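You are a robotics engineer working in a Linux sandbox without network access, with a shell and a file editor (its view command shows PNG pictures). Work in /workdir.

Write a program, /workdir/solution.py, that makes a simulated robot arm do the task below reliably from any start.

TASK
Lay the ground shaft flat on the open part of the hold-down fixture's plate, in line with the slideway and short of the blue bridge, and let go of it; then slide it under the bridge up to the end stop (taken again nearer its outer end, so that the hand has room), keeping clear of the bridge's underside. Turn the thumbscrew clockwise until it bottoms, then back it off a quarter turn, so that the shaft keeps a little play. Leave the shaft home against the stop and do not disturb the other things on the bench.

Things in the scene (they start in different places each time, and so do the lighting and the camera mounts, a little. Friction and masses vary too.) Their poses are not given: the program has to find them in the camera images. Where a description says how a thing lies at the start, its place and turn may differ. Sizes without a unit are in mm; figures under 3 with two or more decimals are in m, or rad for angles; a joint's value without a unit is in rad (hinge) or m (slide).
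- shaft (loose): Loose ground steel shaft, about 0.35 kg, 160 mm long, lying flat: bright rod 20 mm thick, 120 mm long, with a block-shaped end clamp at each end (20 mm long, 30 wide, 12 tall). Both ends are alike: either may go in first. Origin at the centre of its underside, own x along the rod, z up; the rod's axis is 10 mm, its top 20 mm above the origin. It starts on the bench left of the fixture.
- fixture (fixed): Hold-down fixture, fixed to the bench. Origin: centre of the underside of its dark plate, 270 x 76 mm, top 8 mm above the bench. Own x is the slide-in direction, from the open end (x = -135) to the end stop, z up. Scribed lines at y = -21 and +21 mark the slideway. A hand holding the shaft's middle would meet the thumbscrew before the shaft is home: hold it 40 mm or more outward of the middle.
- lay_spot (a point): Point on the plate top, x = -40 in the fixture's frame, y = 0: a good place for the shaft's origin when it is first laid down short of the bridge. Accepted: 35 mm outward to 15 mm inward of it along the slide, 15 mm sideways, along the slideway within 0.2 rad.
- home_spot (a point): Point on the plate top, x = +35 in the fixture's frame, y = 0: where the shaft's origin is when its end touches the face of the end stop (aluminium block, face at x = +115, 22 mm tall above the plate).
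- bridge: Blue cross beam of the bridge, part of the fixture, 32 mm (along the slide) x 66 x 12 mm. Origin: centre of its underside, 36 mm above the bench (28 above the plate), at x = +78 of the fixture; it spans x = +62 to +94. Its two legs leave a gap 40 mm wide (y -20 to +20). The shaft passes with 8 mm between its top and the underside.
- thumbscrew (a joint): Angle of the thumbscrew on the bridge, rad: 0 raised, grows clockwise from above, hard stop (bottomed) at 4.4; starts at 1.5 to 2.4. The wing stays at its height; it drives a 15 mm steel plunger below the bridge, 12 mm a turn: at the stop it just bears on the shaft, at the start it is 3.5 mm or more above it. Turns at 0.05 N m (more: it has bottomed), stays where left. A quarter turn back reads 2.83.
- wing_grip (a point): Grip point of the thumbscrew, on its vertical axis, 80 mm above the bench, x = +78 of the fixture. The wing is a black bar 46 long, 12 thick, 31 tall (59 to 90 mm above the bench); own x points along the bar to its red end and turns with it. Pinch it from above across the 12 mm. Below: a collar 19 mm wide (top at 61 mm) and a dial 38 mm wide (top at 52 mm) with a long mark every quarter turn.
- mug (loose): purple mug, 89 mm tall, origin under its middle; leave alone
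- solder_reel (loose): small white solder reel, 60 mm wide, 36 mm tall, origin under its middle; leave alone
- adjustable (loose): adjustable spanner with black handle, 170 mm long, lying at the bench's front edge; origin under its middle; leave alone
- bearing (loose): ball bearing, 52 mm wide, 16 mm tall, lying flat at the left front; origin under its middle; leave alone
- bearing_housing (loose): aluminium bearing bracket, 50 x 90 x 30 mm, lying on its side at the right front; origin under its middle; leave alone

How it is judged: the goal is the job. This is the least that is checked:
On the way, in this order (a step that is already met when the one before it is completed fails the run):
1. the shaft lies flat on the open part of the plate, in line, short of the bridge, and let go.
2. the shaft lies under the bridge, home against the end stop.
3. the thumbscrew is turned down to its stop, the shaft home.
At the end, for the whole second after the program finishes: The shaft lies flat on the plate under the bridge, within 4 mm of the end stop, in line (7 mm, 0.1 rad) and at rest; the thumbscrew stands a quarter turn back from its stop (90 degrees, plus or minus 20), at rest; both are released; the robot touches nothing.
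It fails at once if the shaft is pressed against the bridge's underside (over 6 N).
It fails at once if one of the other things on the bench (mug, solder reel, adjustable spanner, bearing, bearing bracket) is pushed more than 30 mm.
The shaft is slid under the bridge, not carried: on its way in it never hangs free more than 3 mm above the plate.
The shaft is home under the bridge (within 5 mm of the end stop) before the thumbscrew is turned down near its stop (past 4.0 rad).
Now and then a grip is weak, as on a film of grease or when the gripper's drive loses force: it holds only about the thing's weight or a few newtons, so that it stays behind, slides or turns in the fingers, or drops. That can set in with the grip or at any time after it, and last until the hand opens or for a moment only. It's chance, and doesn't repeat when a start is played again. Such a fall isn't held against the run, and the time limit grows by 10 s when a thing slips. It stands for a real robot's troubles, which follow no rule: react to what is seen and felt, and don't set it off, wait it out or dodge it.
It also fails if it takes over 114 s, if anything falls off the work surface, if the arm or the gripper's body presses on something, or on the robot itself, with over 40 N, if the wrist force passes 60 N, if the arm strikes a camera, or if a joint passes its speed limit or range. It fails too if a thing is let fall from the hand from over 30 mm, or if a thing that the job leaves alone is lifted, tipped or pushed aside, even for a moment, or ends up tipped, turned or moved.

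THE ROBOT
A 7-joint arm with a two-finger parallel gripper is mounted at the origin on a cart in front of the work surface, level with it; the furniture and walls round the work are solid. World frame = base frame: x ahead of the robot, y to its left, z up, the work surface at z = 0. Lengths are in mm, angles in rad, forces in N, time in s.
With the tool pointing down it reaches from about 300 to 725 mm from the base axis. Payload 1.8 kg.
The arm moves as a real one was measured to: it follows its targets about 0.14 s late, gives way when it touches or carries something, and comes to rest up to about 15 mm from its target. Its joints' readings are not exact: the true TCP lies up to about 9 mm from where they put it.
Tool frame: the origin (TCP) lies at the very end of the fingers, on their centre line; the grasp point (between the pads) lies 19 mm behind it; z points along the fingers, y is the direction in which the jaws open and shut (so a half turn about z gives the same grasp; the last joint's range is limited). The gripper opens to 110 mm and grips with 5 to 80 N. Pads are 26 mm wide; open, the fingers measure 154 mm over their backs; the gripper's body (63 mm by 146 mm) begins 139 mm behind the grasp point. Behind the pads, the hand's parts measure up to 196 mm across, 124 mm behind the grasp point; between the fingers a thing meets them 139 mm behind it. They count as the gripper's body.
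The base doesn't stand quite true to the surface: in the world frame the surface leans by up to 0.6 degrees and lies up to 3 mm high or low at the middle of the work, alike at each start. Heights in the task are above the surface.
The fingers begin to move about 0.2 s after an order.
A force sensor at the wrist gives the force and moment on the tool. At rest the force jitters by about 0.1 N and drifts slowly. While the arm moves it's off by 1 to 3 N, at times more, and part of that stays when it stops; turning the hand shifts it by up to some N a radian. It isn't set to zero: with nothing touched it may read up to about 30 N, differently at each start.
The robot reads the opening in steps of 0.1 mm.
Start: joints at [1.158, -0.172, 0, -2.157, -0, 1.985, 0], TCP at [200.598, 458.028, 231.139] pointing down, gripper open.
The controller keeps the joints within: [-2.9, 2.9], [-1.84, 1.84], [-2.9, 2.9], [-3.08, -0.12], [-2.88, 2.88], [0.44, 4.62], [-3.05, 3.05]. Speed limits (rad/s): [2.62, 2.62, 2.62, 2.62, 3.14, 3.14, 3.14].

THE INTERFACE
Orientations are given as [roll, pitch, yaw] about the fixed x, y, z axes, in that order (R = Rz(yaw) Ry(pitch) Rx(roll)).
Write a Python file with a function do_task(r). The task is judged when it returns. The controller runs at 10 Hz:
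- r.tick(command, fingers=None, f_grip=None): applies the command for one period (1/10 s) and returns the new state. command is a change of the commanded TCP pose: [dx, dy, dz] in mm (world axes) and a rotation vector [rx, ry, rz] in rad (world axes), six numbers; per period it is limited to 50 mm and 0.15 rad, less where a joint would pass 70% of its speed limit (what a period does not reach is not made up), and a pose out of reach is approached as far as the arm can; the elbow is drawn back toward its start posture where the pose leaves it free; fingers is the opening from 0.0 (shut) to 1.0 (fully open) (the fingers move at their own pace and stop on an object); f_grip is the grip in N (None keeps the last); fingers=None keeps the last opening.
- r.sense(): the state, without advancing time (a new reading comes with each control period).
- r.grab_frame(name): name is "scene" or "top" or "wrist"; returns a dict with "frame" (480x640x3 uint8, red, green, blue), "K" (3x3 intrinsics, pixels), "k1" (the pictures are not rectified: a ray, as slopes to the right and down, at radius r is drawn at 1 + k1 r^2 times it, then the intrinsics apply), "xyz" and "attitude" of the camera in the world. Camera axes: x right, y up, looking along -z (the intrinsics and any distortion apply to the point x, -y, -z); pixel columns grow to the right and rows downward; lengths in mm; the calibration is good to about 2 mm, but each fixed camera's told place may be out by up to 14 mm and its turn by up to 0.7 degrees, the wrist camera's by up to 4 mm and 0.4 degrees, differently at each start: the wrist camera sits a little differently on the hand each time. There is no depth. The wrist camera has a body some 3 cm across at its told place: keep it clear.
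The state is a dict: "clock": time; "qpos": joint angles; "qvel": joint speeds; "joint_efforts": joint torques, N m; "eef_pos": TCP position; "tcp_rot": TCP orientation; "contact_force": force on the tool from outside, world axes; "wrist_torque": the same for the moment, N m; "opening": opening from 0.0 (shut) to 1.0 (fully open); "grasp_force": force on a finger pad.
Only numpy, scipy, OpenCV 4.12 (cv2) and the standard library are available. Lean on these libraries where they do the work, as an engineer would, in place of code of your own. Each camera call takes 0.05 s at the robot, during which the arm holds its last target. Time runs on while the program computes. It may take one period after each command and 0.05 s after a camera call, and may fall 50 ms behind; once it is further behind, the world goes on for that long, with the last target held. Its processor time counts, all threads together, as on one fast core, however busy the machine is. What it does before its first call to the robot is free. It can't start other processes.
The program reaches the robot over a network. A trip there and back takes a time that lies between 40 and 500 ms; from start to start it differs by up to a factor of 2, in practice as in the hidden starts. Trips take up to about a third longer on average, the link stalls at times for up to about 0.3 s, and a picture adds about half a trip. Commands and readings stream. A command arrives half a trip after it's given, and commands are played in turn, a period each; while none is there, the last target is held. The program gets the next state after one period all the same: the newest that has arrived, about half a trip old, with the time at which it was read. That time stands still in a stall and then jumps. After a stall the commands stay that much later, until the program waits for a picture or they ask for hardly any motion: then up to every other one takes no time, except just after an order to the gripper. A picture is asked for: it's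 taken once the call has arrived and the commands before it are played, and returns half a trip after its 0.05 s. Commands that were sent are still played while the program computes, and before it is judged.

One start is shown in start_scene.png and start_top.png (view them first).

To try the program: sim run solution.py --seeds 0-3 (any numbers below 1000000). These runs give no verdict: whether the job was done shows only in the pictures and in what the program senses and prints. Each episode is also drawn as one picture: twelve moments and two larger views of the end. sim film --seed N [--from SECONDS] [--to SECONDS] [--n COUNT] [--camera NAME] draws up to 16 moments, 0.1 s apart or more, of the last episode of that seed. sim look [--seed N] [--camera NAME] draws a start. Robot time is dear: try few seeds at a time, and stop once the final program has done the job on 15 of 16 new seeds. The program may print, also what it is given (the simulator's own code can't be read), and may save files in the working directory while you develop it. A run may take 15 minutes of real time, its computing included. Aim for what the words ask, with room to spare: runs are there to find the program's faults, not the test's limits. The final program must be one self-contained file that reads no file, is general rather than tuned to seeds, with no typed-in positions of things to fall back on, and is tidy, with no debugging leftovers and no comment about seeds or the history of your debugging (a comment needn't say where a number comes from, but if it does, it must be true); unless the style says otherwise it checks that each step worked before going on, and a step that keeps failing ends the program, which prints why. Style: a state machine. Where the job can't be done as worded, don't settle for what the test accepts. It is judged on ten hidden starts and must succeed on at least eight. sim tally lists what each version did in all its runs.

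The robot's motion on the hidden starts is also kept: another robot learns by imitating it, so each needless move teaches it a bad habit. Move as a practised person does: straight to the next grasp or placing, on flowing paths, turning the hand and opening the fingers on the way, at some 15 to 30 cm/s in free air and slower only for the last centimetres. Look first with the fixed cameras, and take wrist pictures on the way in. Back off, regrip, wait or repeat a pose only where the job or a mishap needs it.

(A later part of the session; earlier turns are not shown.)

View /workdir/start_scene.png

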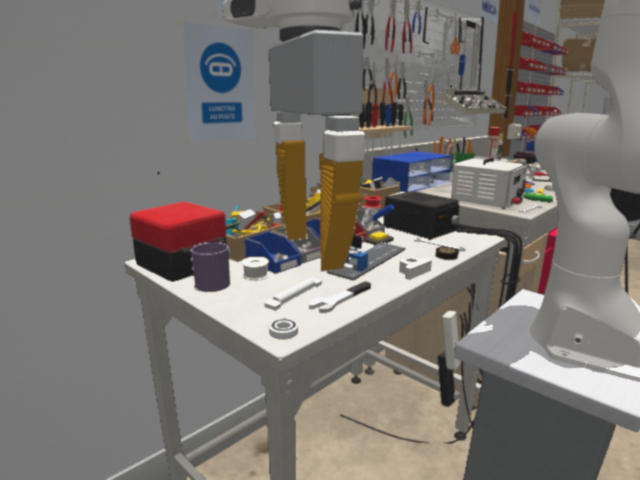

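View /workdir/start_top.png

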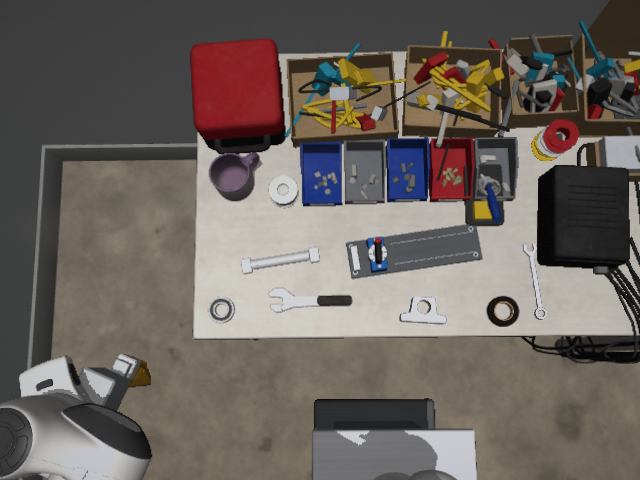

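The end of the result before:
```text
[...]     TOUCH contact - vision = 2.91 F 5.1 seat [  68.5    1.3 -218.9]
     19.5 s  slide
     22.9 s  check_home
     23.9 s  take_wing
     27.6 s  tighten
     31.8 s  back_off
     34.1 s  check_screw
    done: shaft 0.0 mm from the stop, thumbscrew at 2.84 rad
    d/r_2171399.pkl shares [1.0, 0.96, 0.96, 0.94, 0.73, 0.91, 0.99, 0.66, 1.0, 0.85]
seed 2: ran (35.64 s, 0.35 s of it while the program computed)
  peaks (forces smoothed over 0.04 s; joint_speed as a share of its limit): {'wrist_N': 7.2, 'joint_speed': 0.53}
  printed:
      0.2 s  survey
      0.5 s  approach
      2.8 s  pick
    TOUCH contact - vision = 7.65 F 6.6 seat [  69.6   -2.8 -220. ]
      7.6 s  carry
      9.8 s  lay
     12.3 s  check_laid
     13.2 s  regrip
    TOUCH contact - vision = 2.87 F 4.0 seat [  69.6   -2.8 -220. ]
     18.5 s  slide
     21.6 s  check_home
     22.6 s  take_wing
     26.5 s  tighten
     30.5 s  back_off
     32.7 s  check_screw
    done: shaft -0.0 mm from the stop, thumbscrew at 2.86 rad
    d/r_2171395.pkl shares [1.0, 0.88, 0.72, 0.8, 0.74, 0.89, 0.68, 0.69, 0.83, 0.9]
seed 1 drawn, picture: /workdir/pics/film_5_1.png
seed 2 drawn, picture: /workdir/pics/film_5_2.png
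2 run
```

```bash
cd /workdir; python3 show.py d/r_2171399.pkl 0 0; cp m.png m2.png; python3 show.py d/r_2171395.pkl 7 36
```

View /workdir/m.png

View /workdir/m2.png

```text
0 wrist [198.586 456.966 233.957   1.159   0.     -3.141] 1.00
1 top [480.558  43.252  -0.002   1.768  -0.     -0.   ] 0.96
1 top [440.755 290.738  -0.004   2.769  -0.     -0.   ] 0.96
2 wrist [456.929 281.847   0.632   2.769   0.     -0.   ] 0.94
3 wrist [498.008  27.167   1.762   1.771  -0.001  -0.003] 0.73
4 wrist [497.534  26.636   1.942   1.769   0.01   -0.012] 0.91
4 wrist [506.77  -12.051   9.909   1.768   0.01   -0.012] 0.99
5 wrist [497.473  26.681   2.269   1.769   0.008  -0.011] 0.66
5 wrist [490.737  61.052  10.005   1.769   0.008  -0.011] 1.00
6 wrist [497.835  27.993   0.881   1.771  -0.008  -0.013] 0.85
7.07 [481.9 321.7   9.2] 0.22 e [ 0.  -0.1 -2.7] -4 o [-1.6 -2.5  7. ] F [-0.4 -1.9 -6.5] Mz -0.01 gap 42.0 gf 0.0
7.17 [481.9 321.7   9.2] 0.22 e [ 0.2 -0.5 -2.8] -6 o [-1.6 -2.8  7.2] F [-0.2 -1.9 -6.5] Mz -0.01 gap 42.0 gf 0.0
7.27 [481.9 321.7   9.2] 0.22 e [ 0.3 -0.5 -2.7] -6 o [-1.9 -2.4  7.2] F [-0.5 -2.  -6.3] Mz -0.01 gap 42.0 gf 0.0
7.37 [481.9 321.7   9.2] 0.22 e [ 0.  -0.2 -2.5] -5 o [-1.9 -2.3  7.2] F [-0.7 -1.7 -6.4] Mz -0.01 gap 37.2 gf 0.0
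7.47 [481.9 321.7   9.2] 0.22 e [-0.1 -0.2 -2.3] -2 o [-1.8 -2.5  7.2] F [-0.1 -1.9 -7. ] Mz -0.02 gap 16.5 gf 50.0
7.57 [481.9 321.7   9.2] 0.22 e [-0.2 -0.1 -2.3] -0 o [-1.7 -2.7  7.2] F [-0.3 -1.9 -6.8] Mz -0.03 gap 16.5 gf 50.0
##   7.6 s  carry
7.67 [481.7 321.6  11.3] 0.22 e [-0.   0.  -4.4] 1 o [ 1.2 -1.1 12.5] F [-0.3 -1.9 -6.7] Mz -0.03 gap 16.5 gf 50.0
7.77 [481.7 321.6  23.7] 0.22 e [ -0.    0.  -16.8] 1 o [ 2.2 -0.4 13.6] F [-0.2 -1.9 -7. ] Mz -0.02 gap 16.5 gf 50.0
7.86 [481.7 321.6  42.2] 0.22 e [ -0.1   0.  -35.1] 1 o [ 2.3 -0.1 13.8] F [-0.9 -2.1 -9.5] Mz -0.01 gap 16.5 gf 50.0
7.97 [481.7 321.6  63.8] 0.22 e [ -0.1  -0.1 -54.1] 0 o [ 2.3 -0.1 13.9] F [ -0.7  -2.5 -10.4] Mz -0.01 gap 16.5 gf 50.0
8.07 [482.1 318.   85. ] 0.23 e [ -0.    3.9 -66.3] -14 o [-0.3 -5.1 13.2] F [-1.3 -1.5 -9.9] Mz -0.02 gap 16.5 gf 50.0
8.16 [483.2 308.8 102.4] 0.27 e [ -0.2  14.2 -68.9] -50 o [-1.3 -5.6 13. ] F [-0.1 -2.6 -9.9] Mz -0.01 gap 16.5 gf 50.0
8.27 [484.9 294.2 113.3] 0.32 e [ -1.1  29.5 -56. ] -106 o [-1.6 -6.  12.9] F [ -0.7  -0.6 -10.4] Mz -0.02 gap 16.5 gf 50.0
8.37 [487.2 274.8 116. ] 0.40 e [ -3.4  45.5 -35.2] -165 o [ 0.9 -5.3 12. ] F [-1.2 -1.1 -9. ] Mz -0.01 gap 16.5 gf 50.0
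8.47 [489.9 251.4 116. ] 0.49 e [ -5.2  60.4 -13.8] -219 o [ 1.3 -5.4 11.7] F [ 1.  -2.7 -8. ] Mz -0.01 gap 16.5 gf 50.0
8.57 [493.  224.9 116. ] 0.59 e [-3.7 74.1  1.6] -266 o [ 1.3 -5.6 11.4] F [ 0.4 -1.1 -8.2] Mz -0.01 gap 16.5 gf 50.0
8.67 [496.4 196.2 116. ] 0.70 e [-1.8 83.5  7.7] -305 o [ 1.  -5.9 11.1] F [ 0.7  0.2 -8.1] Mz -0.02 gap 16.5 gf 50.0
8.77 [499.8 166.6 116. ] 0.82 e [-2.4 87.4  6.7] -333 o [ 0.5 -5.6 10.8] F [-0.1 -1.  -9.7] Mz -0.01 gap 16.5 gf 50.0
8.87 [503.3 137.  116. ] 0.93 e [-2.9 88.   3. ] -349 o [ 0.3 -6.1 10.6] F [-0.7 -1.7 -8.6] Mz -0.01 gap 16.5 gf 50.0
8.96 [506.6 108.8 116. ] 1.04 e [-3.3 88.3  0.1] -361 o [-0.  -6.2 10.3] F [ -1.8  -2.4 -10.3] Mz -0.01 gap 16.5 gf 50.0
9.07 [509.6  82.9 116. ] 1.14 e [-3.  80.5 -1.6] -341 o [-0.4 -6.1 10.3] F [ 0.6 -3.3 -9.7] Mz -0.02 gap 16.5 gf 50.0
9.17 [512.2  60.3 116. ] 1.23 e [-2.8 72.2 -1.6] -317 o [-0.9 -6.  10.3] F [  0.7  -4.1 -10.9] Mz -0.02 gap 16.5 gf 50.0
9.27 [514.4  42.  116. ] 1.30 e [-2.6 61.5 -1. ] -281 o [-1.3 -5.7 10.4] F [  0.4  -2.7 -10.8] Mz -0.01 gap 16.5 gf 50.0
9.37 [515.9  28.7 116. ] 1.35 e [-2.3 48.6 -0.3] -234 o [-1.8 -5.5 10.4] F [ 0.5 -1.8 -8.8] Mz -0.02 gap 16.5 gf 50.0
9.47 [516.9  20.8 116. ] 1.38 e [-2.  34.   0.2] -179 o [-2.2 -5.3 10.4] F [ 1.1 -2.1 -9.4] Mz -0.02 gap 16.5 gf 50.0
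9.57 [517.1  18.6 116. ] 1.39 e [-1.2 18.3  0.3] -116 o [-2.6 -4.  10.4] F [ 1.9 -3.2 -9.8] Mz -0.02 gap 16.5 gf 50.0
##   9.8 s  lay
9.94 [517.5  18.3 111.2] 1.39 e [-0.8 -2.5  4.6] -12 o [0.9 3.  5. ] F [-0.3 -2.3 -9.5] Mz -0.02 gap 16.5 gf 50.0
10.05 [518.4  17.6  98.1] 1.39 e [-1.8 -0.7 17.7] -9 o [1.7 2.7 3.9] F [-0.1 -1.8 -8.6] Mz -0.02 gap 16.5 gf 50.0
10.15 [519.7  16.7  80.2] 1.39 e [-3.   2.  34.9] -7 o [2.  0.9 3.7] F [-0.2 -1.9 -8.9] Mz -0.03 gap 16.5 gf 50.0
10.25 [521.   15.7  60.9] 1.39 e [-3.9  5.1 50.7] -3 o [ 2.1 -0.5  3.7] F [-0.2 -2.5 -7.6] Mz -0.02 gap 16.5 gf 50.0
10.35 [522.   15.   43.9] 1.40 e [-3.9  5.9 58.2] -1 o [ 2.2 -0.9  3.7] F [-0.2 -1.5 -7.9] Mz -0.03 gap 16.5 gf 50.0
10.45 [522.3  14.8  33.7] 1.40 e [-3.4  4.  52.4] 1 o [ 2.2 -1.3  3.7] F [-0.5 -1.4 -8.2] Mz -0.02 gap 16.5 gf 50.0
10.54 [522.3  14.8  27.8] 1.40 e [-3.   1.2 40.1] 1 o [ 6.6 -1.5  5.3] F [-0.  -1.1 -9.8] Mz -0.03 gap 16.5 gf 50.0
10.65 [522.3  14.8  22.9] 1.40 e [-3.1 -2.  24. ] 2 o [ 7.5 -0.9  5.3] F [  0.8  -1.5 -11.4] Mz -0.02 gap 16.5 gf 50.0
10.75 [522.3  14.8  20. ] 1.40 e [-3.4 -3.9 12.1] 2 o [7.8 0.1 5.1] F [  0.6  -1.3 -10.6] Mz -0.04 gap 16.5 gf 50.0
10.84 [522.3  14.8  19.6] 1.40 e [-3.6 -4.2  4.2] 1 o [6.4 0.5 5.2] F [ -0.5  -2.6 -10.3] Mz -0.03 gap 16.5 gf 50.0
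10.95 [522.3  14.8  18.1] 1.40 e [-3.1 -3.2  1.2] 2 o [7.9 0.5 4.7] F [ 0.1 -2.  -9.5] Mz -0.03 gap 16.5 gf 50.0
11.05 [522.3  14.8  16.6] 1.40 e [-2.7 -1.9  1.6] 3 o [8.3 0.7 4.6] F [-0.2 -1.5 -9.1] Mz -0.03 gap 16.5 gf 50.0
11.15 [522.3  14.8  15.1] 1.40 e [-1.9 -1.   3.5] 3 o [8.1 0.9 4.5] F [-0.3 -1.4 -9.3] Mz -0.03 gap 16.5 gf 50.0
11.24 [522.3  14.8  13.6] 1.40 e [-1.2 -0.7  5.1] 3 o [6.8 1.  4.2] F [-0.3 -1.9 -8.7] Mz -0.03 gap 16.5 gf 50.0
11.35 [522.3  14.8  12.1] 1.40 e [-0.5 -0.7  6. ] 2 o [6.5 1.1 4.1] F [-0.4 -1.9 -9.1] Mz -0.03 gap 16.5 gf 50.0
11.45 [522.3  14.8  10.6] 1.40 e [-0.1 -0.8  6.3] 2 o [6.3 1.1 4.1] F [-0.1 -1.8 -8.8] Mz -0.02 gap 16.5 gf 50.0
11.55 [522.3  14.8   9.1] 1.40 e [ 0.  -0.7  6.1] 1 o [6.1 1.1 4.1] F [-0.2 -1.6 -8.2] Mz -0.03 gap 16.5 gf 50.0
11.65 [522.3  14.8   7.6] 1.40 e [ 0.8 -0.6  7.3] 1 o [5.7 1.1 4. ] F [-0.4 -1.9 -6.8] Mz -0.03 gap 16.5 gf 50.0
11.74 [522.3  14.8   6.1] 1.40 e [ 1.2 -0.5  8.8] 1 o [5.5 1.3 4. ] F [-0.7 -1.7 -6.1] Mz -0.04 gap 16.5 gf 50.0
11.85 [522.3  14.8   4.6] 1.40 e [ 1.6 -0.5 10.3] 1 o [5.3 1.5 4. ] F [-0.6 -2.  -5. ] Mz -0.03 gap 16.5 gf 50.0
11.95 [523.9  14.3  14.9] 1.40 e [ 0.5  0.1 -0. ] -0 o [2.8 1.  0.2] F [-0.8 -2.  -3.8] Mz -0.03 gap 16.5 gf 50.0
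12.05 [523.9  14.3  14.9] 1.40 e [ 0.9  0.2 -0.1] -0 o [ 2.1  1.  -0.4] F [-0.7 -2.2 -3.5] Mz -0.03 gap 16.5 gf 50.0
12.14 [523.9  14.3  14.9] 1.40 e [ 0.9  0.3 -0.1] -1 o [ 1.7  0.5 -0.1] F [-0.2 -2.  -5.4] Mz -0.01 gap 16.5 gf 50.0
12.25 [523.9  14.3  14.9] 1.40 e [ 0.4  0.4 -0. ] -1 o [1.5 0.1 0.1] F [ 0.4 -1.9 -6.6] Mz -0.03 gap 21.2 gf 0.0
12.35 [523.9  14.3  14.9] 1.40 e [-0.8  0.7 -0.2] -1 o [ 1.3 -0.3  0.4] F [ 0.1 -1.8 -6.4] Mz -0.02 gap 39.1 gf 0.0
##  12.3 s  check_laid
12.45 [523.2  11.2  15.1] 1.40 e [-0.7  4.4 -0.5] -0 o [-5.7 -2.3  4.8] F [ 0.  -1.8 -6.5] Mz -0.03 gap 41.7 gf 0.0
12.55 [521.4   2.6  15.8] 1.40 e [ 1.  13.4 -1.2] 0 o [-5.4 -2.3  5.4] F [ 0.  -2.  -6.7] Mz -0.03 gap 41.9 gf 0.0
12.65 [518.9  -8.8  16.7] 1.40 e [ 3.4 24.2 -2.2] -1 o [-4.7 -2.3  5.4] F [-0.1 -1.3 -6.2] Mz -0.02 gap 42.0 gf 0.0
12.75 [516.6 -19.5  17.6] 1.40 e [ 5.8 31.2 -3. ] -1 o [-4.5 -2.8  5.4] F [ 0.7 -0.6 -6. ] Mz -0.02 gap 42.0 gf 0.0
12.85 [515.1 -26.3  18.1] 1.40 e [ 7.  30.1 -3.7] -1 o [-4.7 -3.8  5.5] F [ 0.2  0.9 -5.5] Mz -0.02 gap 42.0 gf 0.2
12.95 [514.8 -27.6  18.2] 1.40 e [ 6.2 20.5 -3.6] -1 o [-5.2 -3.7  5.7] F [ 0.4 -2.3 -6.3] Mz -0.02 gap 42.0 gf 0.0
##  13.2 s  regrip
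13.43 [515.3 -27.5  20.3] 1.40 e [ 0.4 -2.3 -3.3] -6 o [-7.2  0.8  6.3] F [-0.3 -1.6 -6.6] Mz -0.02 gap 42.0 gf 0.0
13.53 [516.1 -27.4  24.4] 1.40 e [-0.5 -2.4 -7.5] -6 o [-3.   1.2  7.3] F [-0.1 -1.7 -6.5] Mz -0.02 gap 42.0 gf 0.0
13.63 [516.5 -27.4  26.5] 1.40 e [-0.8 -1.7 -9.3] -3 o [-4.8  1.8  7.1] F [ 0.2 -2.3 -6.6] Mz -0.02 gap 42.0 gf 0.0
13.73 [516.5 -27.4  26.5] 1.40 e [-1.2  0.3 -8.2] 1 o [-5.1  1.9  6.2] F [-0.2 -1.7 -7. ] Mz -0.02 gap 42.0 gf 0.0
13.83 [516.5 -27.4  26.5] 1.40 e [-1.6  2.3 -5.7] 3 o [-4.9  1.   6. ] F [-0.3 -2.  -6.5] Mz -0.03 gap 42.0 gf 0.0
13.93 [516.5 -27.4  26.5] 1.40 e [-0.4  3.6 -2.8] 4 o [-4.3 -1.2  4.7] F [ 0.3 -1.5 -6.5] Mz -0.02 gap 42.0 gf 0.0
14.03 [516.5 -27.4  26.5] 1.40 e [ 0.7  3.9 -1. ] 4 o [-2.9 -2.9  4. ] F [-0.2 -1.9 -6.6] Mz -0.03 gap 42.0 gf 0.0
14.13 [516.5 -27.4  26.5] 1.40 e [ 0.9  3.8 -0.7] 4 o [-2.4 -3.9  3.8] F [-0.2 -1.5 -6.8] Mz -0.02 gap 42.0 gf 0.0
14.23 [516.5 -27.4  26.5] 1.40 e [ 0.9  3.3 -0.7] 3 o [-2.  -4.4  3.9] F [-0.3 -1.4 -6.7] Mz -0.02 gap 42.0 gf 0.0
14.33 [516.5 -27.4  25.7] 1.40 e [0.5 2.  0. ] 1 o [ 0.5 -4.9  0.4] F [ 0.1 -1.  -6.7] Mz -0.03 gap 42.0 gf 0.0
14.43 [516.5 -27.4  24.9] 1.40 e [-0.6  0.6  0.6] -0 o [ 1.4 -4.1 -0.4] F [-0.2 -2.  -6.9] Mz -0.02 gap 42.0 gf 0.0
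14.53 [516.5 -27.4  24.1] 1.40 e [-0.8 -0.4  1.3] -1 o [ 2.9 -2.7 -0.9] F [-0.3 -1.8 -7. ] Mz -0.03 gap 42.0 gf 0.0
14.63 [516.5 -27.4  23.3] 1.40 e [-0.8 -0.5  2.1] -1 o [ 3.1 -1.2 -1. ] F [-0.2 -1.7 -6.3] Mz -0.01 gap 42.0 gf 0.0
14.73 [516.5 -27.4  22.5] 1.40 e [-0.9  0.4  2.6] 1 o [ 3.2 -0.7 -1.1] F [-0.2 -1.6 -6.2] Mz -0.02 gap 42.0 gf 0.0
14.83 [516.5 -27.4  21.7] 1.40 e [-1.2  1.7  2.9] 3 o [ 3.1 -1.4 -1.1] F [-0.4 -1.6 -6.5] Mz -0.02 gap 42.0 gf 0.0
14.93 [516.5 -27.4  20.9] 1.40 e [-1.3  2.9  2.9] 5 o [ 3.  -2.8 -1.1] F [-0.4 -1.5 -6.8] Mz -0.03 gap 42.0 gf 0.0
15.03 [516.5 -27.4  20.1] 1.40 e [-1.3  3.4  2.8] 6 o [ 2.8 -4.2 -1.1] F [-0.3 -1.9 -6.3] Mz -0.02 gap 42.0 gf 0.0
15.13 [516.5 -27.4  19.3] 1.40 e [-1.2  3.1  2.7] 5 o [ 2.5 -5.  -1.2] F [-0.3 -1.5 -6.1] Mz -0.03 gap 42.0 gf 0.0
15.23 [516.5 -27.4  18.5] 1.40 e [-1.1  1.9  2.6] 3 o [ 2.4 -5.2 -1.2] F [-0.2 -1.5 -6.4] Mz -0.03 gap 42.0 gf 0.0
15.33 [516.5 -27.4  17.7] 1.40 e [-1.1  0.4  2.6] 1 o [ 2.3 -4.3 -1.3] F [-0.5 -1.2 -6. ] Mz -0.03 gap 42.0 gf 0.0
15.43 [516.5 -27.4  16.9] 1.40 e [-1.  -0.8  2.6] 1 o [ 2.2 -2.5 -1.4] F [-0.1 -1.7 -6.2] Mz -0.03 gap 42.0 gf 0.0
15.53 [516.5 -27.4  16.1] 1.40 e [-0.9 -1.   2.6] 1 o [ 2.2 -0.8 -1.4] F [-0.4 -1.8 -6.5] Mz -0.02 gap 42.0 gf 0.0
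15.63 [516.5 -27.4  15.3] 1.40 e [-0.7 -0.3  2.7] 1 o [ 2.  -0.2 -1.5] F [-0.4 -1.5 -6.3] Mz -0.02 gap 42.0 gf 0.0
15.72 [516.5 -27.4  14.5] 1.40 e [-0.5  0.9  2.7] 1 o [ 1.9 -0.8 -1.5] F [ 0.  -1.7 -6.2] Mz -0.03 gap 42.0 gf 0.0
15.83 [516.5 -27.4  13.7] 1.40 e [-0.3  2.4  2.7] 1 o [ 1.6 -2.2 -1.5] F [-0.2 -1.4 -6.2] Mz -0.03 gap 42.0 gf 0.0
15.93 [516.5 -27.4  12.9] 1.40 e [-0.1  3.2  2.7] 1 o [ 1.3 -4.1 -1.6] F [ 0.1 -1.2 -6.2] Mz -0.03 gap 42.0 gf 0.0
16.03 [516.5 -27.4  12.1] 1.40 e [-0.   3.   2.7] 1 o [ 1.1 -5.4 -1.6] F [-0.1 -1.8 -6.2] Mz -0.03 gap 42.0 gf 0.0
16.13 [516.5 -27.4  11.3] 1.40 e [0.1 2.1 2.9] -1 o [ 0.9 -5.7 -1.6] F [-0.8 -0.6 -4.8] Mz -0.01 gap 42.0 gf 1.0
16.23 [516.5 -27.4  10.5] 1.40 e [0.4 1.5 3.7] -2 o [ 0.8 -5.4 -1.6] F [-0.1 -1.1 -4.6] Mz -0.02 gap 42.0 gf 0.7
16.33 [516.5 -27.4   9.7] 1.40 e [0.6 1.  4.5] -4 o [ 0.7 -5.1 -1.6] F [-0.2 -0.8 -4.9] Mz -0.01 gap 42.0 gf 0.7
16.43 [516.5 -27.4   8.9] 1.40 e [0.7 0.7 5.2] -4 o [ 0.7 -4.6 -1.6] F [-0.7 -0.9 -4.3] Mz -0.02 gap 42.0 gf 1.2
16.53 [516.5 -27.4   8.1] 1.40 e [0.7 0.7 5.9] -1 o [ 0.6 -4.3 -1.7] F [-0.9 -1.1 -4. ] Mz -0.02 gap 42.0 gf 1.2
16.63 [516.5 -27.4   7.3] 1.40 e [0.7 0.7 6.7] 1 o [ 0.4 -3.9 -1.7] F [-1.4 -1.  -3.2] Mz -0.02 gap 42.0 gf 1.6
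16.73 [516.5 -27.4   7.3] 1.40 e [0.7 0.7 6.6] 3 o [ 0.6 -3.3 -1.6] F [-1.2 -1.5 -2.8] Mz -0.03 gap 42.0 gf 1.8
16.79 [516.5 -27.4   7.3] 1.40 e [0.7 0.7 6.6] 3 o [ 0.6 -2.6 -1.7] F [-1.3 -1.6 -2.7] Mz -0.04 gap 42.0 gf 2.0
16.79 [516.5 -27.4   7.3] 1.40 e [0.7 0.7 6.6] 3 o [ 0.6 -2.5 -1.7] F [-1.3 -1.6 -2.7] Mz -0.04 gap 42.0 gf 2.0
## TOUCH contact - vision = 2.87 F 4.0 seat [  69.6   -2.8 -220. ]
17.03 [517.3 -26.7  14.7] 1.40 e [ 0.  -0.1 -1. ] -1 o [-2.1 -2.2  5.7] F [-1.4 -1.3 -2.3] Mz -0.03 gap 42.0 gf 2.3
17.13 [517.3 -26.7  16.4] 1.40 e [ 0.  -0.1 -2.7] -1 o [-1.9 -2.7  7.3] F [-1.6 -1.2 -2.1] Mz -0.03 gap 42.0 gf 2.3
17.23 [517.3 -26.7  17.3] 1.40 e [ 0.  -0.1 -3.6] -1 o [-2.4 -2.6  7.6] F [-1.5 -0.9 -1.9] Mz -0.01 gap 42.0 gf 2.3
17.33 [517.3 -26.7  17.3] 1.40 e [ 0.   0.  -3.6] -1 o [-0.7 -2.7  3.7] F [-1.7 -1.3 -2.3] Mz -0.03 gap 42.0 gf 2.3
17.43 [517.3 -26.7  17.3] 1.40 e [-0.1  0.2 -2.9] -1 o [-0.4 -2.9  2.9] F [-0.2 -1.8 -6.6] Mz -0.03 gap 42.0 gf 0.0
17.53 [517.3 -26.7  17.3] 1.40 e [-0.3  0.5 -2.4] -0 o [ 0.  -3.2  2.5] F [ 0.  -1.6 -6.8] Mz -0.03 gap 42.0 gf 0.0
17.63 [517.3 -26.7  17.3] 1.40 e [-0.4  0.8 -2.2] 0 o [ 0.4 -3.5  2.3] F [-0.1 -1.9 -6.5] Mz -0.02 gap 42.0 gf 0.0
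17.72 [517.3 -26.7  17.3] 1.40 e [-0.4  1.  -2.2] 1 o [ 0.5 -3.9  2.2] F [-0.1 -1.8 -6.7] Mz -0.03 gap 42.0 gf 0.0
17.83 [517.3 -26.7  17.3] 1.40 e [-0.4  1.2 -2.2] 1 o [-2.  -4.1  5.5] F [-0.1 -1.5 -6.7] Mz -0.03 gap 42.0 gf 0.0
17.93 [517.3 -26.7  17.3] 1.40 e [-0.4  1.2 -2.2] 1 o [-3.  -4.3  7.2] F [-0.3 -1.7 -6.5] Mz -0.03 gap 42.0 gf 0.0
18.03 [517.3 -26.7  17.3] 1.40 e [-0.4  0.9 -2.2] 1 o [-3.1 -4.2  7.5] F [-0.2 -1.9 -6.3] Mz -0.03 gap 42.0 gf 0.0
18.13 [517.3 -26.7  17.3] 1.40 e [-0.4  0.6 -2.2] 2 o [-3.2 -3.8  7.6] F [-0.1 -1.5 -6.6] Mz -0.02 gap 42.0 gf 0.0
18.23 [517.3 -26.7  17.3] 1.40 e [-0.5  0.2 -2.2] 2 o [-3.1 -3.2  7.6] F [ 0.1 -1.7 -6.4] Mz -0.02 gap 42.0 gf 0.0
18.33 [517.3 -26.7  17.3] 1.40 e [-0.6 -0.1 -2.1] 2 o [-3.1 -2.6  7.6] F [-0.1 -1.5 -6.6] Mz -0.02 gap 41.5 gf 0.0
18.43 [517.3 -26.7  17.3] 1.40 e [-0.7 -0.2 -1.9] 1 o [-3.1 -2.1  7.6] F [-0.4 -1.1 -7.5] Mz -0.02 gap 16.5 gf 50.0
18.52 [517.3 -26.7  17.3] 1.40 e [-0.9 -0.2 -1.9] 1 o [-3.2 -2.   7.6] F [-0.2 -1.6 -7. ] Mz -0.01 gap 16.5 gf 50.0
##  18.5 s  slide
18.63 [515.9 -26.7  15.3] 1.40 e [ 0.5 -0.1  0.1] 1 o [-4.  -1.8  6.4] F [-0.  -1.8 -6.9] Mz -0.02 gap 16.5 gf 50.0
18.73 [514.8 -26.4  15. ] 1.40 e [ 1.6 -0.4  0.4] 4 o [-4.2 -1.3  6.1] F [-0.1 -1.8 -6.6] Mz -0.02 gap 16.5 gf 50.0
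18.83 [514.4 -25.4  14.9] 1.39 e [ 2.  -1.4  0.5] 5 o [-4.2 -0.5  6.1] F [-0.  -2.  -6.6] Mz -0.03 gap 16.5 gf 50.0
18.93 [514.8 -23.5  14.9] 1.39 e [ 1.6 -3.2  0.5] 5 o [-0.1 -0.7  2.9] F [-0.2 -2.  -6.9] Mz -0.02 gap 16.5 gf 50.0
18.97 [515.3 -20.7  14.9] 1.39 e [ 1.1 -5.9  0.5] 5 o [ 1.8 -1.2  1.7] F [-0.1 -1.7 -6.7] Mz -0.01 gap 16.5 gf 50.0
18.97 [515.9 -17.1  14.9] 1.39 e [ 0.5 -9.5  0.5] 5 o [ 3.3 -1.4  0.9] F [-0.1 -1.7 -6.7] Mz -0.01 gap 16.5 gf 50.0
19.23 [516.7 -12.8  14.8] 1.39 e [ -0.4 -12.3   0.5] 1 o [ 4.2 -1.5  0.1] F [-0.2 -2.5 -4.9] Mz -0.03 gap 16.5 gf 50.0
19.33 [517.5  -7.9  14.8] 1.39 e [ -1.2 -15.6   0.5] 1 o [ 4.4 -1.6  0. ] F [-0.2 -2.6 -4.9] Mz -0.03 gap 16.5 gf 50.0
19.43 [518.5  -2.6  14.8] 1.39 e [ -2.1 -19.1   0.5] 1 o [ 2.1 -0.8  0.7] F [-0.4 -2.4 -5.1] Mz -0.02 gap 16.5 gf 50.0
19.53 [519.5   3.1  14.8] 1.39 e [ -2.9 -22.1   0.5] 1 o [ 3.2  0.2 -0. ] F [ 0.  -2.7 -5.5] Mz -0.02 gap 16.5 gf 50.0
19.63 [520.6   9.   14.8] 1.39 e [ -3.8 -24.5   0.6] 0 o [ 4.5  0.6 -0.5] F [ 0.1 -3.1 -6.2] Mz -0.02 gap 16.5 gf 50.0
19.73 [521.6  14.9  14.8] 1.39 e [ -4.8 -26.5   0.6] -0 o [ 4.4  0.4 -0.5] F [-0.3 -3.1 -5.7] Mz -0.03 gap 16.5 gf 50.0
19.83 [522.6  20.6  14.8] 1.39 e [ -5.7 -26.9   0.6] -1 o [ 4.1 -0.4 -0.4] F [-0.2 -3.  -6. ] Mz -0.02 gap 16.5 gf 50.0
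19.93 [523.6  26.1  14.7] 1.39 e [ -6.5 -26.8   0.6] -2 o [ 3.7 -1.1 -0.3] F [-0.5 -2.4 -7.2] Mz -0.03 gap 16.5 gf 50.0
< truncated lines 140-151 >
...z -0.02 gap 16.5 gf 50.0
21.23 [528.7  54.9  14.7] 1.39 e [-1.7 -9.3  0.8] -0 o [ 4.4 -0.9 -0.3] F [-0.8 -1.7 -6.2] Mz -0.02 gap 16.5 gf 50.0
21.33 [529.   56.4  14.7] 1.39 e [ -1.7 -10.    0.8] 0 o [ 4.3 -0.9 -0.3] F [-1.  -3.6 -5.3] Mz 0.00 gap 16.5 gf 50.0
21.43 [529.3  57.8  14.7] 1.39 e [ -2.  -11.4   0.8] 0 o [ 3.9  0.5 -0.2] F [-0.9 -4.2 -5.6] Mz -0.01 gap 16.5 gf 50.0
21.53 [529.5  59.3  14.7] 1.39 e [ -2.2 -12.9   0.8] 0 o [ 3.5  1.5 -0.2] F [-1.  -4.8 -5.3] Mz -0.00 gap 16.5 gf 50.0
21.63 [529.8  60.8  14.7] 1.39 e [ -2.5 -14.3   0.8] 0 o [ 3.2  2.5 -0.1] F [-1.1 -5.5 -5.5] Mz 0.01 gap 16.5 gf 50.0
##  21.6 s  check_home
21.73 [527.3  46.4  15.5] 1.39 e [-0.  0. -0.] -0 o [ 0.2 -1.5  2.4] F [-1.  -6.3 -5.4] Mz 0.02 gap 16.5 gf 50.0
21.83 [527.3  46.4  15.5] 1.39 e [0.  0.1 0. ] -1 o [-0.9 -2.2  3.1] F [-0.9 -7.2 -5.7] Mz 0.04 gap 16.5 gf 50.0
21.93 [527.3  46.4  15.5] 1.39 e [-0.   0.1  0. ] -2 o [-1.7 -2.4  3.5] F [-1.  -7.9 -5.5] Mz 0.06 gap 16.5 gf 50.0
22.03 [527.3  46.4  15.5] 1.39 e [-0.  -0.2  0. ] -2 o [-2.9 -2.6  4.2] F [-0.9 -2.7 -5.9] Mz 0.06 gap 16.5 gf 50.0
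22.13 [527.3  46.4  15.5] 1.39 e [ 0.  -0.6  0. ] -2 o [-3.3 -2.5  4.6] F [-0.3 -1.5 -6.4] Mz -0.02 gap 17.1 gf 26.3
22.22 [527.3  46.4  15.5] 1.39 e [ 0.1 -1.4 -0. ] -1 o [-3.4 -2.4  4.7] F [ 0.1 -1.6 -6.4] Mz -0.03 gap 35.1 gf 0.0
##  22.6 s  take_wing
22.82 [527.3  46.4  20.4] 1.39 e [ 0.2 -3.  -5. ] 0 o [-4.3 -0.5  6.8] F [-0.1 -1.8 -6.3] Mz -0.03 gap 42.0 gf 0.0
22.92 [527.3  46.4  33.9] 1.39 e [  0.2  -3.  -18.5] 0 o [-2.1  0.   7.6] F [-0.2 -1.7 -6.4] Mz -0.03 gap 42.0 gf 0.0
23.01 [527.3  46.4  53.3] 1.39 e [  0.4  -3.  -37.6] 0 o [-1.7  0.1  7.8] F [-0.4 -1.8 -7.2] Mz -0.02 gap 42.0 gf 0.0
23.12 [527.4  46.7  74.5] 1.40 e [ -0.4  -3.5 -55.2] -4 o [-1.6 -0.   7.8] F [-0.8 -2.3 -7.8] Mz -0.02 gap 42.0 gf 0.0
23.22 [527.6  48.3  93.2] 1.43 e [ -0.9  -5.4 -63.2] -31 o [-1.5 -0.7  7.9] F [ 0.9 -1.7 -7.9] Mz -0.03 gap 42.0 gf 0.0
23.32 [528.2  51.4 105.3] 1.47 e [  0.   -8.6 -57.5] -80 o [-1.5 -0.6  7.9] F [-0.2 -1.7 -7.2] Mz -0.03 gap 42.0 gf 0.0
23.42 [528.9  55.7 108.6] 1.55 e [  0.9 -12.9 -38.7] -140 o [-4.7 -1.2  7.2] F [ 0.8 -0.9 -6.3] Mz -0.03 gap 42.0 gf 0.0
23.52 [529.8  61.2 108.6] 1.64 e [  1.2 -18.1 -17.1] -202 o [-4.6  1.3  5.8] F [-0.5 -1.9 -5. ] Mz -0.03 gap 42.0 gf 0.0
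23.61 [530.9  67.7 108.6] 1.74 e [  0.5 -23.1  -2.4] -263 o [-1.8  3.7  3.5] F [ 1.6 -2.1 -4. ] Mz -0.02 gap 42.0 gf 0.0
23.71 [532.2  75.  108.6] 1.86 e [ -0.4 -25.7   5.4] -312 o [2.2 4.8 1.4] F [ 0.4 -2.1 -5.3] Mz -0.03 gap 42.0 gf 0.0
23.81 [533.5  82.7 108.5] 1.99 e [ -2.2 -25.7   6.2] -350 o [2.5 5.2 0.9] F [-0.1 -2.8 -5.4] Mz -0.02 gap 42.0 gf 0.0
23.91 [534.8  90.6 108.5] 2.12 e [ -5.  -25.2   4.8] -376 o [1.7 5.5 0.8] F [-1.5 -2.3 -6.1] Mz -0.03 gap 42.0 gf 0.0
24.02 [536.2  98.4 108.5] 2.25 e [ -7.1 -24.1   2.5] -379 o [1.3 5.6 0.7] F [-0.4 -3.3 -6.9] Mz -0.02 gap 42.0 gf 0.0
24.12 [537.4 105.9 108.5] 2.37 e [ -7.1 -23.7   0.7] -379 o [1.3 5.7 0.5] F [ 0.8 -0.8 -6.8] Mz -0.01 gap 42.0 gf 0.0
24.22 [538.6 112.8 108.5] 2.48 e [ -6.1 -22.9  -0.4] -372 o [1.6 4.8 0.5] F [ 0.1 -1.6 -5.6] Mz -0.01 gap 42.0 gf 0.0
24.32 [539.6 118.8 108.5] 2.58 e [ -5.4 -21.2  -0.9] -348 o [2.  3.4 0.5] F [-0.5 -2.5 -7.1] Mz -0.01 gap 42.0 gf 0.0
24.42 [540.5 123.8 108.4] 2.66 e [ -4.7 -18.5  -1. ] -310 o [2.4 2.  0.5] F [-0.9 -2.  -6.7] Mz -0.01 gap 42.0 gf 0.0
24.52 [541.1 127.5 105.6] 2.72 e [ -3.9 -14.9   1.8] -261 o [ 5.4  2.1 -0. ] F [-0.6 -2.2 -6.1] Mz -0.01 gap 42.0 gf 0.0
24.62 [541.5 129.8  99.2] 2.76 e [ -3.2 -10.7   8.3] -202 o [ 2.4  0.6 -1.6] F [ 0.  -1.2 -7.8] Mz -0.01 gap 42.0 gf 0.0
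24.72 [541.6 130.7  90.7] 2.77 e [-2.2 -6.2 16.6] -136 o [ 1.4 -0.6 -2. ] F [-0.4 -2.2 -7.3] Mz -0.01 gap 42.0 gf 0.0
24.82 [541.6 130.7  82. ] 2.77 e [-2.1 -2.5 23. ] -76 o [ 1.4 -1.9 -2.1] F [-0.8 -0.1 -6.6] Mz -0.01 gap 42.0 gf 0.0
24.91 [541.6 130.7  75.1] 2.77 e [-1.4 -0.3 25.7] -40 o [ 1.5 -2.2 -2. ] F [-0.7 -0.2 -6.2] Mz -0.00 gap 42.0 gf 0.0
25.02 [541.6 130.7  71.6] 2.77 e [-0.1  0.8 21.2] -22 o [ 1.5 -2.1 -1.9] F [-0.1  0.2 -6.4] Mz -0.00 gap 42.0 gf 0.0
25.12 [541.6 130.7  71.4] 2.77 e [ 0.2  0.7 12.2] -17 o [ 1.5 -1.7  1.7] F [-0.3 -1.2 -7. ] Mz -0.01 gap 42.0 gf 0.0
25.22 [541.6 130.7  71.4] 2.77 e [-0.   0.6  3.7] -13 o [-0.4 -2.1  3. ] F [-0.1 -0.9 -7.3] Mz -0.00 gap 42.0 gf 0.0
25.32 [541.6 130.7  71.4] 2.77 e [-1.2  0.3 -1.5] -9 o [-1.4 -2.3  3.2] F [-1.  -1.7 -8.3] Mz -0.01 gap 42.0 gf 0.0
25.42 [541.6 130.7  71.4] 2.77 e [-1.6  0.1 -2.4] -7 o [-3.  -2.4  4.8] F [ 0.  -1.4 -6.1] Mz -0.01 gap 42.0 gf 0.0
25.52 [541.6 130.7  71.4] 2.77 e [-1.6  0.5 -2.4] -5 o [-3.2 -2.4  5.3] F [-0.5 -1.4 -6.6] Mz -0.01 gap 42.0 gf 0.0
25.62 [541.6 130.7  71.4] 2.77 e [-0.9  1.1 -2.2] -4 o [-3.1 -2.7  5.5] F [-0.5 -1.4 -6.5] Mz -0.01 gap 42.0 gf 0.0
25.72 [541.6 130.7  71.4] 2.77 e [-0.3  1.6 -2. ] -3 o [-2.9 -3.3  5.7] F [-0.3 -1.6 -6.1] Mz -0.01 gap 42.0 gf 0.0
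25.82 [541.6 130.7  71.4] 2.77 e [ 0.1  1.8 -1.7] -2 o [-3.4 -4.1  6. ] F [-0.3 -1.2 -6.7] Mz -0.00 gap 42.0 gf 0.0
25.92 [541.6 130.7  71.4] 2.77 e [ 0.4  1.5 -1.3] -2 o [-3.9 -4.7  6.2] F [ 0.1 -1.6 -6.7] Mz -0.01 gap 42.0 gf 0.0
26.02 [541.6 130.7  71.4] 2.77 e [ 0.7  0.9 -1. ] -3 o [-4.  -4.8  6.3] F [-0.3 -1.4 -6.2] Mz -0.01 gap 42.0 gf 0.0
26.12 [541.6 130.7  71.4] 2.77 e [ 1.   0.2 -0.8] -4 o [-4.1 -4.5  6.3] F [-0.4 -1.8 -6.3] Mz -0.01 gap 42.0 gf 0.0
26.22 [541.6 130.7  71.4] 2.77 e [ 1.2 -0.4 -0.6] -5 o [-4.2 -4.1  6.3] F [-0.5 -1.4 -6.6] Mz -0.00 gap 42.0 gf 0.0
26.32 [541.6 130.7  71.4] 2.77 e [ 1.3 -0.7 -0.6] -5 o [-4.4 -3.5  6.3] F [-0.3 -1.5 -6.6] Mz 0.00 gap 37.2 gf 0.0
26.41 [541.6 130.7  71.4] 2.77 e [ 1.7 -0.  -0.4] -5 o [-4.5 -3.   6.3] F [  3.3   5.8 -10. ] Mz -0.04 gap 9.9 gf 41.0
26.52 [541.6 130.7  71.4] 2.77 e [ 1.7  0.4 -0.5] -2 o [-5.1 -3.7  6.5] F [ 0.7 -0.8 -7.5] Mz -0.04 gap 9.8 gf 40.0
##  26.5 s  tighten
26.61 [543.3 131.1  71. ] 2.77 e [-0.  0. -0.] 7 o [ 0.2 -0.5  3.9] F [ 0.8 -1.2 -7.7] Mz -0.05 gap 9.8 gf 40.0
26.72 [543.3 131.1  71. ] 2.75 e [-0.  0. -0.] 26 o [1.  1.  3.4] F [ 0.4 -1.2 -7.2] Mz -0.04 gap 9.8 gf 40.0
26.82 [543.3 131.1  71. ] 2.71 e [-0. -0. -0.] 58 o [1.  1.9 3.3] F [ 0.1 -0.9 -6.8] Mz -0.03 gap 9.8 gf 40.0
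26.92 [543.3 131.1  71. ] 2.67 e [ 0.  0. -0.] 97 o [0.9 2.5 3.4] F [-0.5 -1.2 -7. ] Mz 0.04 gap 9.8 gf 40.0
27.02 [543.3 131.1  71. ] 2.61 e [ 0. -0. -0.] 135 o [0.8 2.7 3.4] F [-0.9 -1.  -6.8] Mz 0.04 gap 9.8 gf 40.0
27.12 [543.3 131.1  71. ] 2.55 e [ 0.  -0.1 -0. ] 172 o [1.  2.7 3.4] F [-1.3 -1.  -6.5] Mz 0.04 gap 9.8 gf 40.0
27.20 [543.3 131.1  71. ] 2.47 e [-0.  -0.1 -0. ] 215 o [1.2 2.8 3.3] F [-0.6 -1.4 -6.7] Mz 0.04 gap 9.9 gf 40.0
27.32 [543.3 131.1  71. ] 2.38 e [-0.1 -0.3 -0. ] 240 o [1.5 2.8 3.2] F [-0.5 -0.8 -6.2] Mz 0.04 gap 9.9 gf 40.0
27.42 [543.3 131.1  71. ] 2.28 e [-0.1 -0.4 -0. ] 271 o [1.7 2.9 3. ] F [-2.3 -1.  -6.3] Mz 0.04 gap 9.9 gf 40.0
27.52 [543.3 131.1  71. ] 2.18 e [-0.2 -0.5 -0. ] 300 o [1.8 2.9 2.8] F [-0.8 -1.1 -6.3] Mz 0.04 gap 9.9 gf 40.0
27.61 [543.3 131.1  71. ] 2.06 e [-0.3 -0.7 -0. ] 333 o [1.9 2.9 2.6] F [-2.  -2.6 -6.7] Mz 0.04 gap 9.9 gf 40.0
27.72 [543.3 131.1  71. ] 1.94 e [-0.5 -0.8 -0. ] 348 o [2.1 3.  2.4] F [-1.3 -0.7 -5. ] Mz 0.04 gap 9.9 gf 40.0
27.81 [543.3 131.1  71. ] 1.82 e [-0.6 -0.9 -0.1] 375 o [2.5 3.  2.2] F [-1.8 -3.5 -5.6] Mz 0.04 gap 9.9 gf 40.0
27.91 [543.3 131.1  71. ] 1.69 e [-0.8 -1.1 -0.1] 391 o [2.9 3.1 2. ] F [-1.9 -1.4 -4.5] Mz 0.03 gap 9.9 gf 40.0
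28.02 [543.3 131.1  71. ] 1.57 e [-1.1 -1.2 -0.1] 394 o [3.4 3.2 1.7] F [-2.1 -2.  -4.5] Mz 0.04 gap 9.9 gf 40.0
28.11 [543.3 131.1  71. ] 1.44 e [-1.3 -1.3 -0.1] 412 o [3.9 3.3 1.4] F [-3.4 -1.9 -3.1] Mz 0.03 gap 9.9 gf 40.0
28.22 [543.3 131.1  71. ] 1.31 e [-1.6 -1.4 -0.1] 406 o [4.4 3.4 1.1] F [-2.6 -3.4 -3.2] Mz 0.03 gap 9.9 gf 40.0
28.32 [543.3 131.1  71. ] 1.18 e [-1.9 -1.4 -0.1] 406 o [5.  3.5 0.9] F [-3.9 -3.1 -2.3] Mz 0.02 gap 9.9 gf 40.0
28.36 [543.3 131.1  71. ] 1.05 e [-2.  -1.4 -0.1] 477 o [5.5 3.6 0.8] F [-3.8 -2.8 -1.6] Mz 0.03 gap 9.9 gf 40.0
28.52 [543.3 131.1  71. ] 0.93 e [-2.4 -1.3 -0.2] 394 o [5.8 3.6 0.8] F [-3.7 -1.8 -1.9] Mz 0.01 gap 9.9 gf 40.0
28.62 [543.3 131.1  71. ] 0.82 e [-2.6 -1.2 -0.2] 409 o [6.1 3.6 0.7] F [-3.8 -2.7 -2.6] Mz 0.03 gap 9.9 gf 40.0
28.72 [543.3 131.1  71. ] 0.71 e [-2.8 -1.2 -0.2] 409 o [6.1 3.6 0.7] F [-3.3 -2.7 -1.4] Mz 0.02 gap 9.9 gf 40.0
28.82 [543.3 131.1  71. ] 0.61 e [-3.1 -1.  -0.2] 394 o [6.1 3.6 0.7] F [-4.7 -2.2 -1.6] Mz 0.02 gap 9.9 gf 40.0
28.92 [543.3 131.1  71. ] 0.51 e [-3.3 -0.9 -0.2] 372 o [6.1 3.6 0.7] F [-5.7 -1.9 -3. ] Mz 0.02 gap 9.8 gf 40.0
29.02 [543.3 131.1  71. ] 0.43 e [-3.4 -0.7 -0.1] 345 o [6.  3.5 0.6] F [-4.9 -2.2 -3.9] Mz 0.03 gap 9.8 gf 40.0
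29.12 [543.3 131.1  71. ] 0.36 e [-3.6 -0.5 -0.1] 314 o [5.8 3.4 0.6] F [-4.7 -2.7 -4.6] Mz 0.02 gap 9.8 gf 40.0
29.22 [543.3 131.1  71. ] 0.29 e [-3.7 -0.3 -0.1] 279 o [5.5 3.4 0.5] F [-5.  -3.  -3.7] Mz 0.02 gap 9.8 gf 40.0
29.32 [543.3 131.1  71. ] 0.24 e [-3.8 -0.1 -0.1] 242 o [5.  3.3 0.5] F [-4.6 -2.4 -6.3] Mz 0.02 gap 9.8 gf 40.0
29.42 [543.3 131.1  71. ] 0.21 e [-3.9  0.  -0.1] 202 o [4.5 3.1 0.6] F [-4.2 -2.4 -5.6] Mz 0.02 gap 9.8 gf 40.0
29.52 [543.3 131.1  71. ] 0.18 e [-4.   0.2 -0.1] 161 o [4.2 2.3 0.8] F [-4.3 -1.6 -5.3] Mz 0.03 gap 9.8 gf 40.0
29.62 [543.3 131.1  71. ] 0.17 e [-4.   0.3 -0.1] 118 o [4.1 0.8 0.9] F [-4.4 -2.4 -5.4] Mz 0.02 gap 9.8 gf 40.0
29.71 [543.3 131.1  71. ] 0.17 e [-4.   0.4 -0.1] 78 o [ 3.9 -0.2  1. ] F [-5.8 -1.7 -4.7] Mz 0.04 gap 9.8 gf 40.0
29.82 [543.3 131.1  71. ] 0.15 e [-4.1  0.5 -0.1] 56 o [4.  0.2 1. ] F [-5.3 -1.7 -5.4] Mz 0.06 gap 9.8 gf 40.0
29.92 [543.3 131.1  71. ] 0.14 e [-4.1  0.5 -0.1] 52 o [4.  0.3 1. ] F [-5.4 -2.1 -5.4] Mz 0.07 gap 9.8 gf 40.0
30.02 [543.3 131.1  71. ] 0.13 e [-4.1  0.5 -0.1] 60 o [3.9 0.7 1. ] F [-5.6 -1.9 -4.8] Mz 0.08 gap 9.8 gf 40.0
30.12 [543.3 131.1  71. ] 0.12 e [-4.1  0.5 -0.1] 58 o [3.7 1.2 1. ] F [-5.3 -1.4 -4.9] Mz 0.09 gap 9.8 gf 40.0
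30.22 [543.3 131.1  71. ] 0.11 e [-4.1  0.5 -0.1] 55 o [3.6 1.3 1. ] F [-5.6 -0.4 -5.1] Mz 0.10 gap 9.8 gf 40.0
30.32 [543.3 131.1  71. ] 0.09 e [-4.1  0.6 -0.1] 54 o [3.6 1.4 1. ] F [-4.8 -1.5 -5.1] Mz 0.12 gap 9.8 gf 40.0
30.42 [543.3 131.1  71. ] 0.08 e [-4.1  0.6 -0.1] 53 o [3.6 1.3 1. ] F [-4.8 -1.7 -5. ] Mz 0.13 gap 9.8 gf 40.0
30.52 [543.3 131.1  71. ] 0.07 e [-4.1  0.7 -0.1] 54 o [3.6 1.3 1. ] F [-4.8 -2.  -5. ] Mz 0.23 gap 9.9 gf 40.0
##  30.5 s  back_off
30.62 [539.2 131.7  70.9] 0.13 e [0. 0. 0.] -20 o [-1.8 -1.9  5. ] F [-4.7 -2.2 -5.8] Mz 0.33 gap 9.9 gf 40.0
30.72 [539.2 131.7  70.9] 0.17 e [-0.  0.  0.] -60 o [-2.6 -4.   5.8] F [-4.5 -2.7 -5.8] Mz 0.42 gap 10.0 gf 40.0
30.82 [539.2 131.7  70.9] 0.22 e [-0.1  0.1 -0.1] -115 o [-2.7 -4.6  6. ] F [-3.1 -3.7 -4. ] Mz 0.40 gap 10.0 gf 40.0
30.92 [539.2 131.7  70.9] 0.29 e [-0.2  0.  -0.1] -163 o [-2.7 -4.7  6. ] F [-2.  -3.  -5.4] Mz 0.08 gap 9.8 gf 40.0
31.02 [539.2 131.7  70.9] 0.38 e [-0.2 -0.1 -0.1] -222 o [-2.7 -4.7  6. ] F [-1.3 -2.9 -5.9] Mz -0.03 gap 9.8 gf 40.0
31.12 [539.2 131.7  70.9] 0.48 e [-0.2 -0.2 -0.1] -280 o [-2.7 -4.7  6. ] F [-0.8 -2.6 -6.1] Mz -0.05 gap 9.8 gf 40.0
31.22 [539.2 131.7  70.9] 0.59 e [-0.2 -0.3 -0.1] -332 o [-2.6 -4.8  5.9] F [-0.8 -2.8 -6.1] Mz -0.06 gap 9.8 gf 40.0
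31.32 [539.2 131.7  70.9] 0.71 e [-0.1 -0.5 -0.1] -376 o [-2.2 -4.7  5.3] F [-0.9 -3.9 -5.4] Mz -0.07 gap 9.8 gf 40.0
31.42 [539.2 131.7  70.9] 0.84 e [-0.  -0.7 -0.1] -410 o [-1.9 -4.7  5. ] F [-1.8 -3.6 -4.8] Mz -0.07 gap 9.8 gf 40.0
31.52 [539.2 131.7  70.9] 0.97 e [ 0.1 -0.9 -0.1] -434 o [-1.9 -4.7  5. ] F [-1.  -2.3 -5.6] Mz -0.07 gap 9.8 gf 40.0
31.62 [539.2 131.7  70.9] 1.10 e [ 0.3 -1.2 -0.1] -445 o [-1.9 -4.7  5. ] F [-1.2 -3.8 -5. ] Mz -0.07 gap 9.8 gf 40.0
31.72 [539.2 131.7  70.9] 1.22 e [ 0.5 -1.4 -0.1] -445 o [-2.  -4.8  5. ] F [-1.  -2.3 -4.8] Mz -0.07 gap 9.8 gf 40.0
31.81 [539.2 131.7  70.9] 1.34 e [ 0.7 -1.6 -0. ] -444 o [-2.  -4.8  5.1] F [-0.5 -3.8 -5. ] Mz -0.07 gap 9.9 gf 40.0
31.92 [539.2 131.7  70.9] 1.44 e [ 0.9 -1.7 -0. ] -410 o [-2.2 -4.9  5.1] F [-0.4 -2.3 -6.3] Mz -0.07 gap 9.9 gf 40.0
32.01 [539.2 131.7  70.9] 1.53 e [ 1.2 -1.8 -0. ] -386 o [-2.5 -5.   5.2] F [-0.5 -1.7 -6.2] Mz -0.08 gap 9.9 gf 40.0
32.12 [539.2 131.7  70.9] 1.60 e [ 1.5 -1.9 -0. ] -331 o [-2.9 -5.1  5.3] F [-1.1 -3.1 -7.6] Mz -0.07 gap 9.9 gf 40.0
32.21 [539.2 131.7  70.9] 1.66 e [ 1.7 -2.   0. ] -286 o [-3.4 -5.2  5.4] F [-0.3 -1.9 -7.4] Mz -0.07 gap 9.9 gf 40.0
32.32 [539.2 131.7  70.9] 1.69 e [ 1.9 -2.   0. ] -217 o [-3.8 -5.3  5.6] F [ 0.5 -1.3 -7.3] Mz -0.08 gap 9.9 gf 40.0
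32.42 [539.2 131.7  70.9] 1.71 e [ 2. -2.  0.] -151 o [-4.5 -3.7  5.7] F [ 1.1 -2.  -7.9] Mz -0.07 gap 9.9 gf 40.0
32.48 [539.2 131.7  70.9] 1.71 e [ 2.1 -2.   0. ] -112 o [-5.4 -1.3  5.8] F [ 1.2 -2.1 -8.6] Mz -0.07 gap 9.9 gf 40.0
32.62 [539.2 131.7  70.9] 1.71 e [ 2.2 -2.   0. ] -45 o [-5.7 -0.7  5.9] F [ 1.5 -2.8 -9.5] Mz -0.07 gap 9.9 gf 40.0
32.72 [539.2 131.7  70.9] 1.71 e [ 2.3 -2.   0. ] -22 o [-6.  -0.5  6. ] F [ 2.  -2.7 -9.8] Mz -0.07 gap 9.9 gf 40.0
##  32.7 s  check_screw
32.81 [541.4 129.8  70.9] 1.68 e [0. 0. 0.] 4 o [1.  0.1 3.1] F [  2.4  -3.2 -10. ] Mz -0.07 gap 9.9 gf 40.0
32.92 [541.4 129.8  70.9] 1.68 e [0. 0. 0.] 6 o [2.2 0.8 2.5] F [ 2.1 -3.4 -9.8] Mz -0.06 gap 9.9 gf 40.0
33.02 [541.4 129.8  70.9] 1.68 e [0. 0. 0.] 6 o [2.5 0.7 2.4] F [ 2.2 -3.2 -9.8] Mz -0.06 gap 9.9 gf 40.0
33.12 [541.4 129.8  70.9] 1.68 e [ 0.1 -0.1 -0. ] 6 o [2.6 0.7 2.4] F [ 1.1 -1.5 -8.7] Mz -0.06 gap 9.9 gf 40.0
33.21 [541.4 129.8  70.9] 1.68 e [-0.  -0.1  0. ] 6 o [2.5 0.8 2.5] F [-0.2 -1.5 -6.9] Mz -0.02 gap 24.1 gf 0.0
33.32 [541.4 129.8  70.9] 1.68 e [ 0.  -0.1  0.2] 6 o [2.5 0.8 2.6] F [-0.4 -1.3 -6.7] Mz -0.03 gap 50.2 gf 0.0
33.41 [541.4 129.8  75.2] 1.68 e [ 0.1 -0.1 -4. ] 6 o [-0.6 -0.   7.3] F [-0.3 -1.5 -6.7] Mz -0.03 gap 53.5 gf 0.0
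33.51 [541.4 129.8  86.9] 1.68 e [  0.2  -0.1 -15.6] 6 o [-1.2 -0.2  8.2] F [-0.3 -1.6 -6.6] Mz -0.03 gap 53.9 gf 0.0
33.62 [541.4 129.8 102.4] 1.68 e [  0.2  -0.1 -31. ] 6 o [-1.3 -0.3  8.3] F [-0.5 -1.6 -6.6] Mz -0.02 gap 54.0 gf 0.0
33.72 [541.4 129.8 117.2] 1.68 e [  0.1  -0.1 -44.8] 6 o [-1.4 -0.3  8.4] F [-0.7 -1.9 -7.3] Mz -0.03 gap 54.0 gf 0.0
33.82 [541.4 129.8 126.7] 1.68 e [  0.3  -0.1 -49.8] 6 o [-1.4 -0.2  8.4] F [-0.9 -1.5 -7.8] Mz -0.03 gap 54.0 gf 0.0
33.91 [541.4 129.8 128.6] 1.68 e [  0.7  -0.2 -42.3] 5 o [-5.2 -1.1  7.3] F [-1.3 -2.4 -8.3] Mz -0.03 gap 54.0 gf 0.0
0 wrist [201.443 454.481 232.882   1.152   0.     -3.141] 1.00
1 top [534.878  55.487   0.005   1.391  -0.     -0.   ] 0.88
1 top [492.949 317.905   0.004   0.26    0.     -0.   ] 0.72
2 wrist [482.35  320.333  -1.952   0.22    0.     -0.   ] 0.80
3 wrist [529.374  54.145   2.691   1.396   0.     -0.007] 0.74
4 wrist [528.557  53.344   2.744   1.394   0.002  -0.008] 0.89
4 wrist [524.08   14.941   9.719   1.395   0.002  -0.008] 0.68
5 wrist [528.473  53.649   2.639   1.394   0.003  -0.008] 0.69
5 wrist [535.154  88.045  10.536   1.389   0.003  -0.008] 0.83
6 wrist [529.359  54.937   2.247   1.395  -0.002  -0.02 ] 0.90
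```

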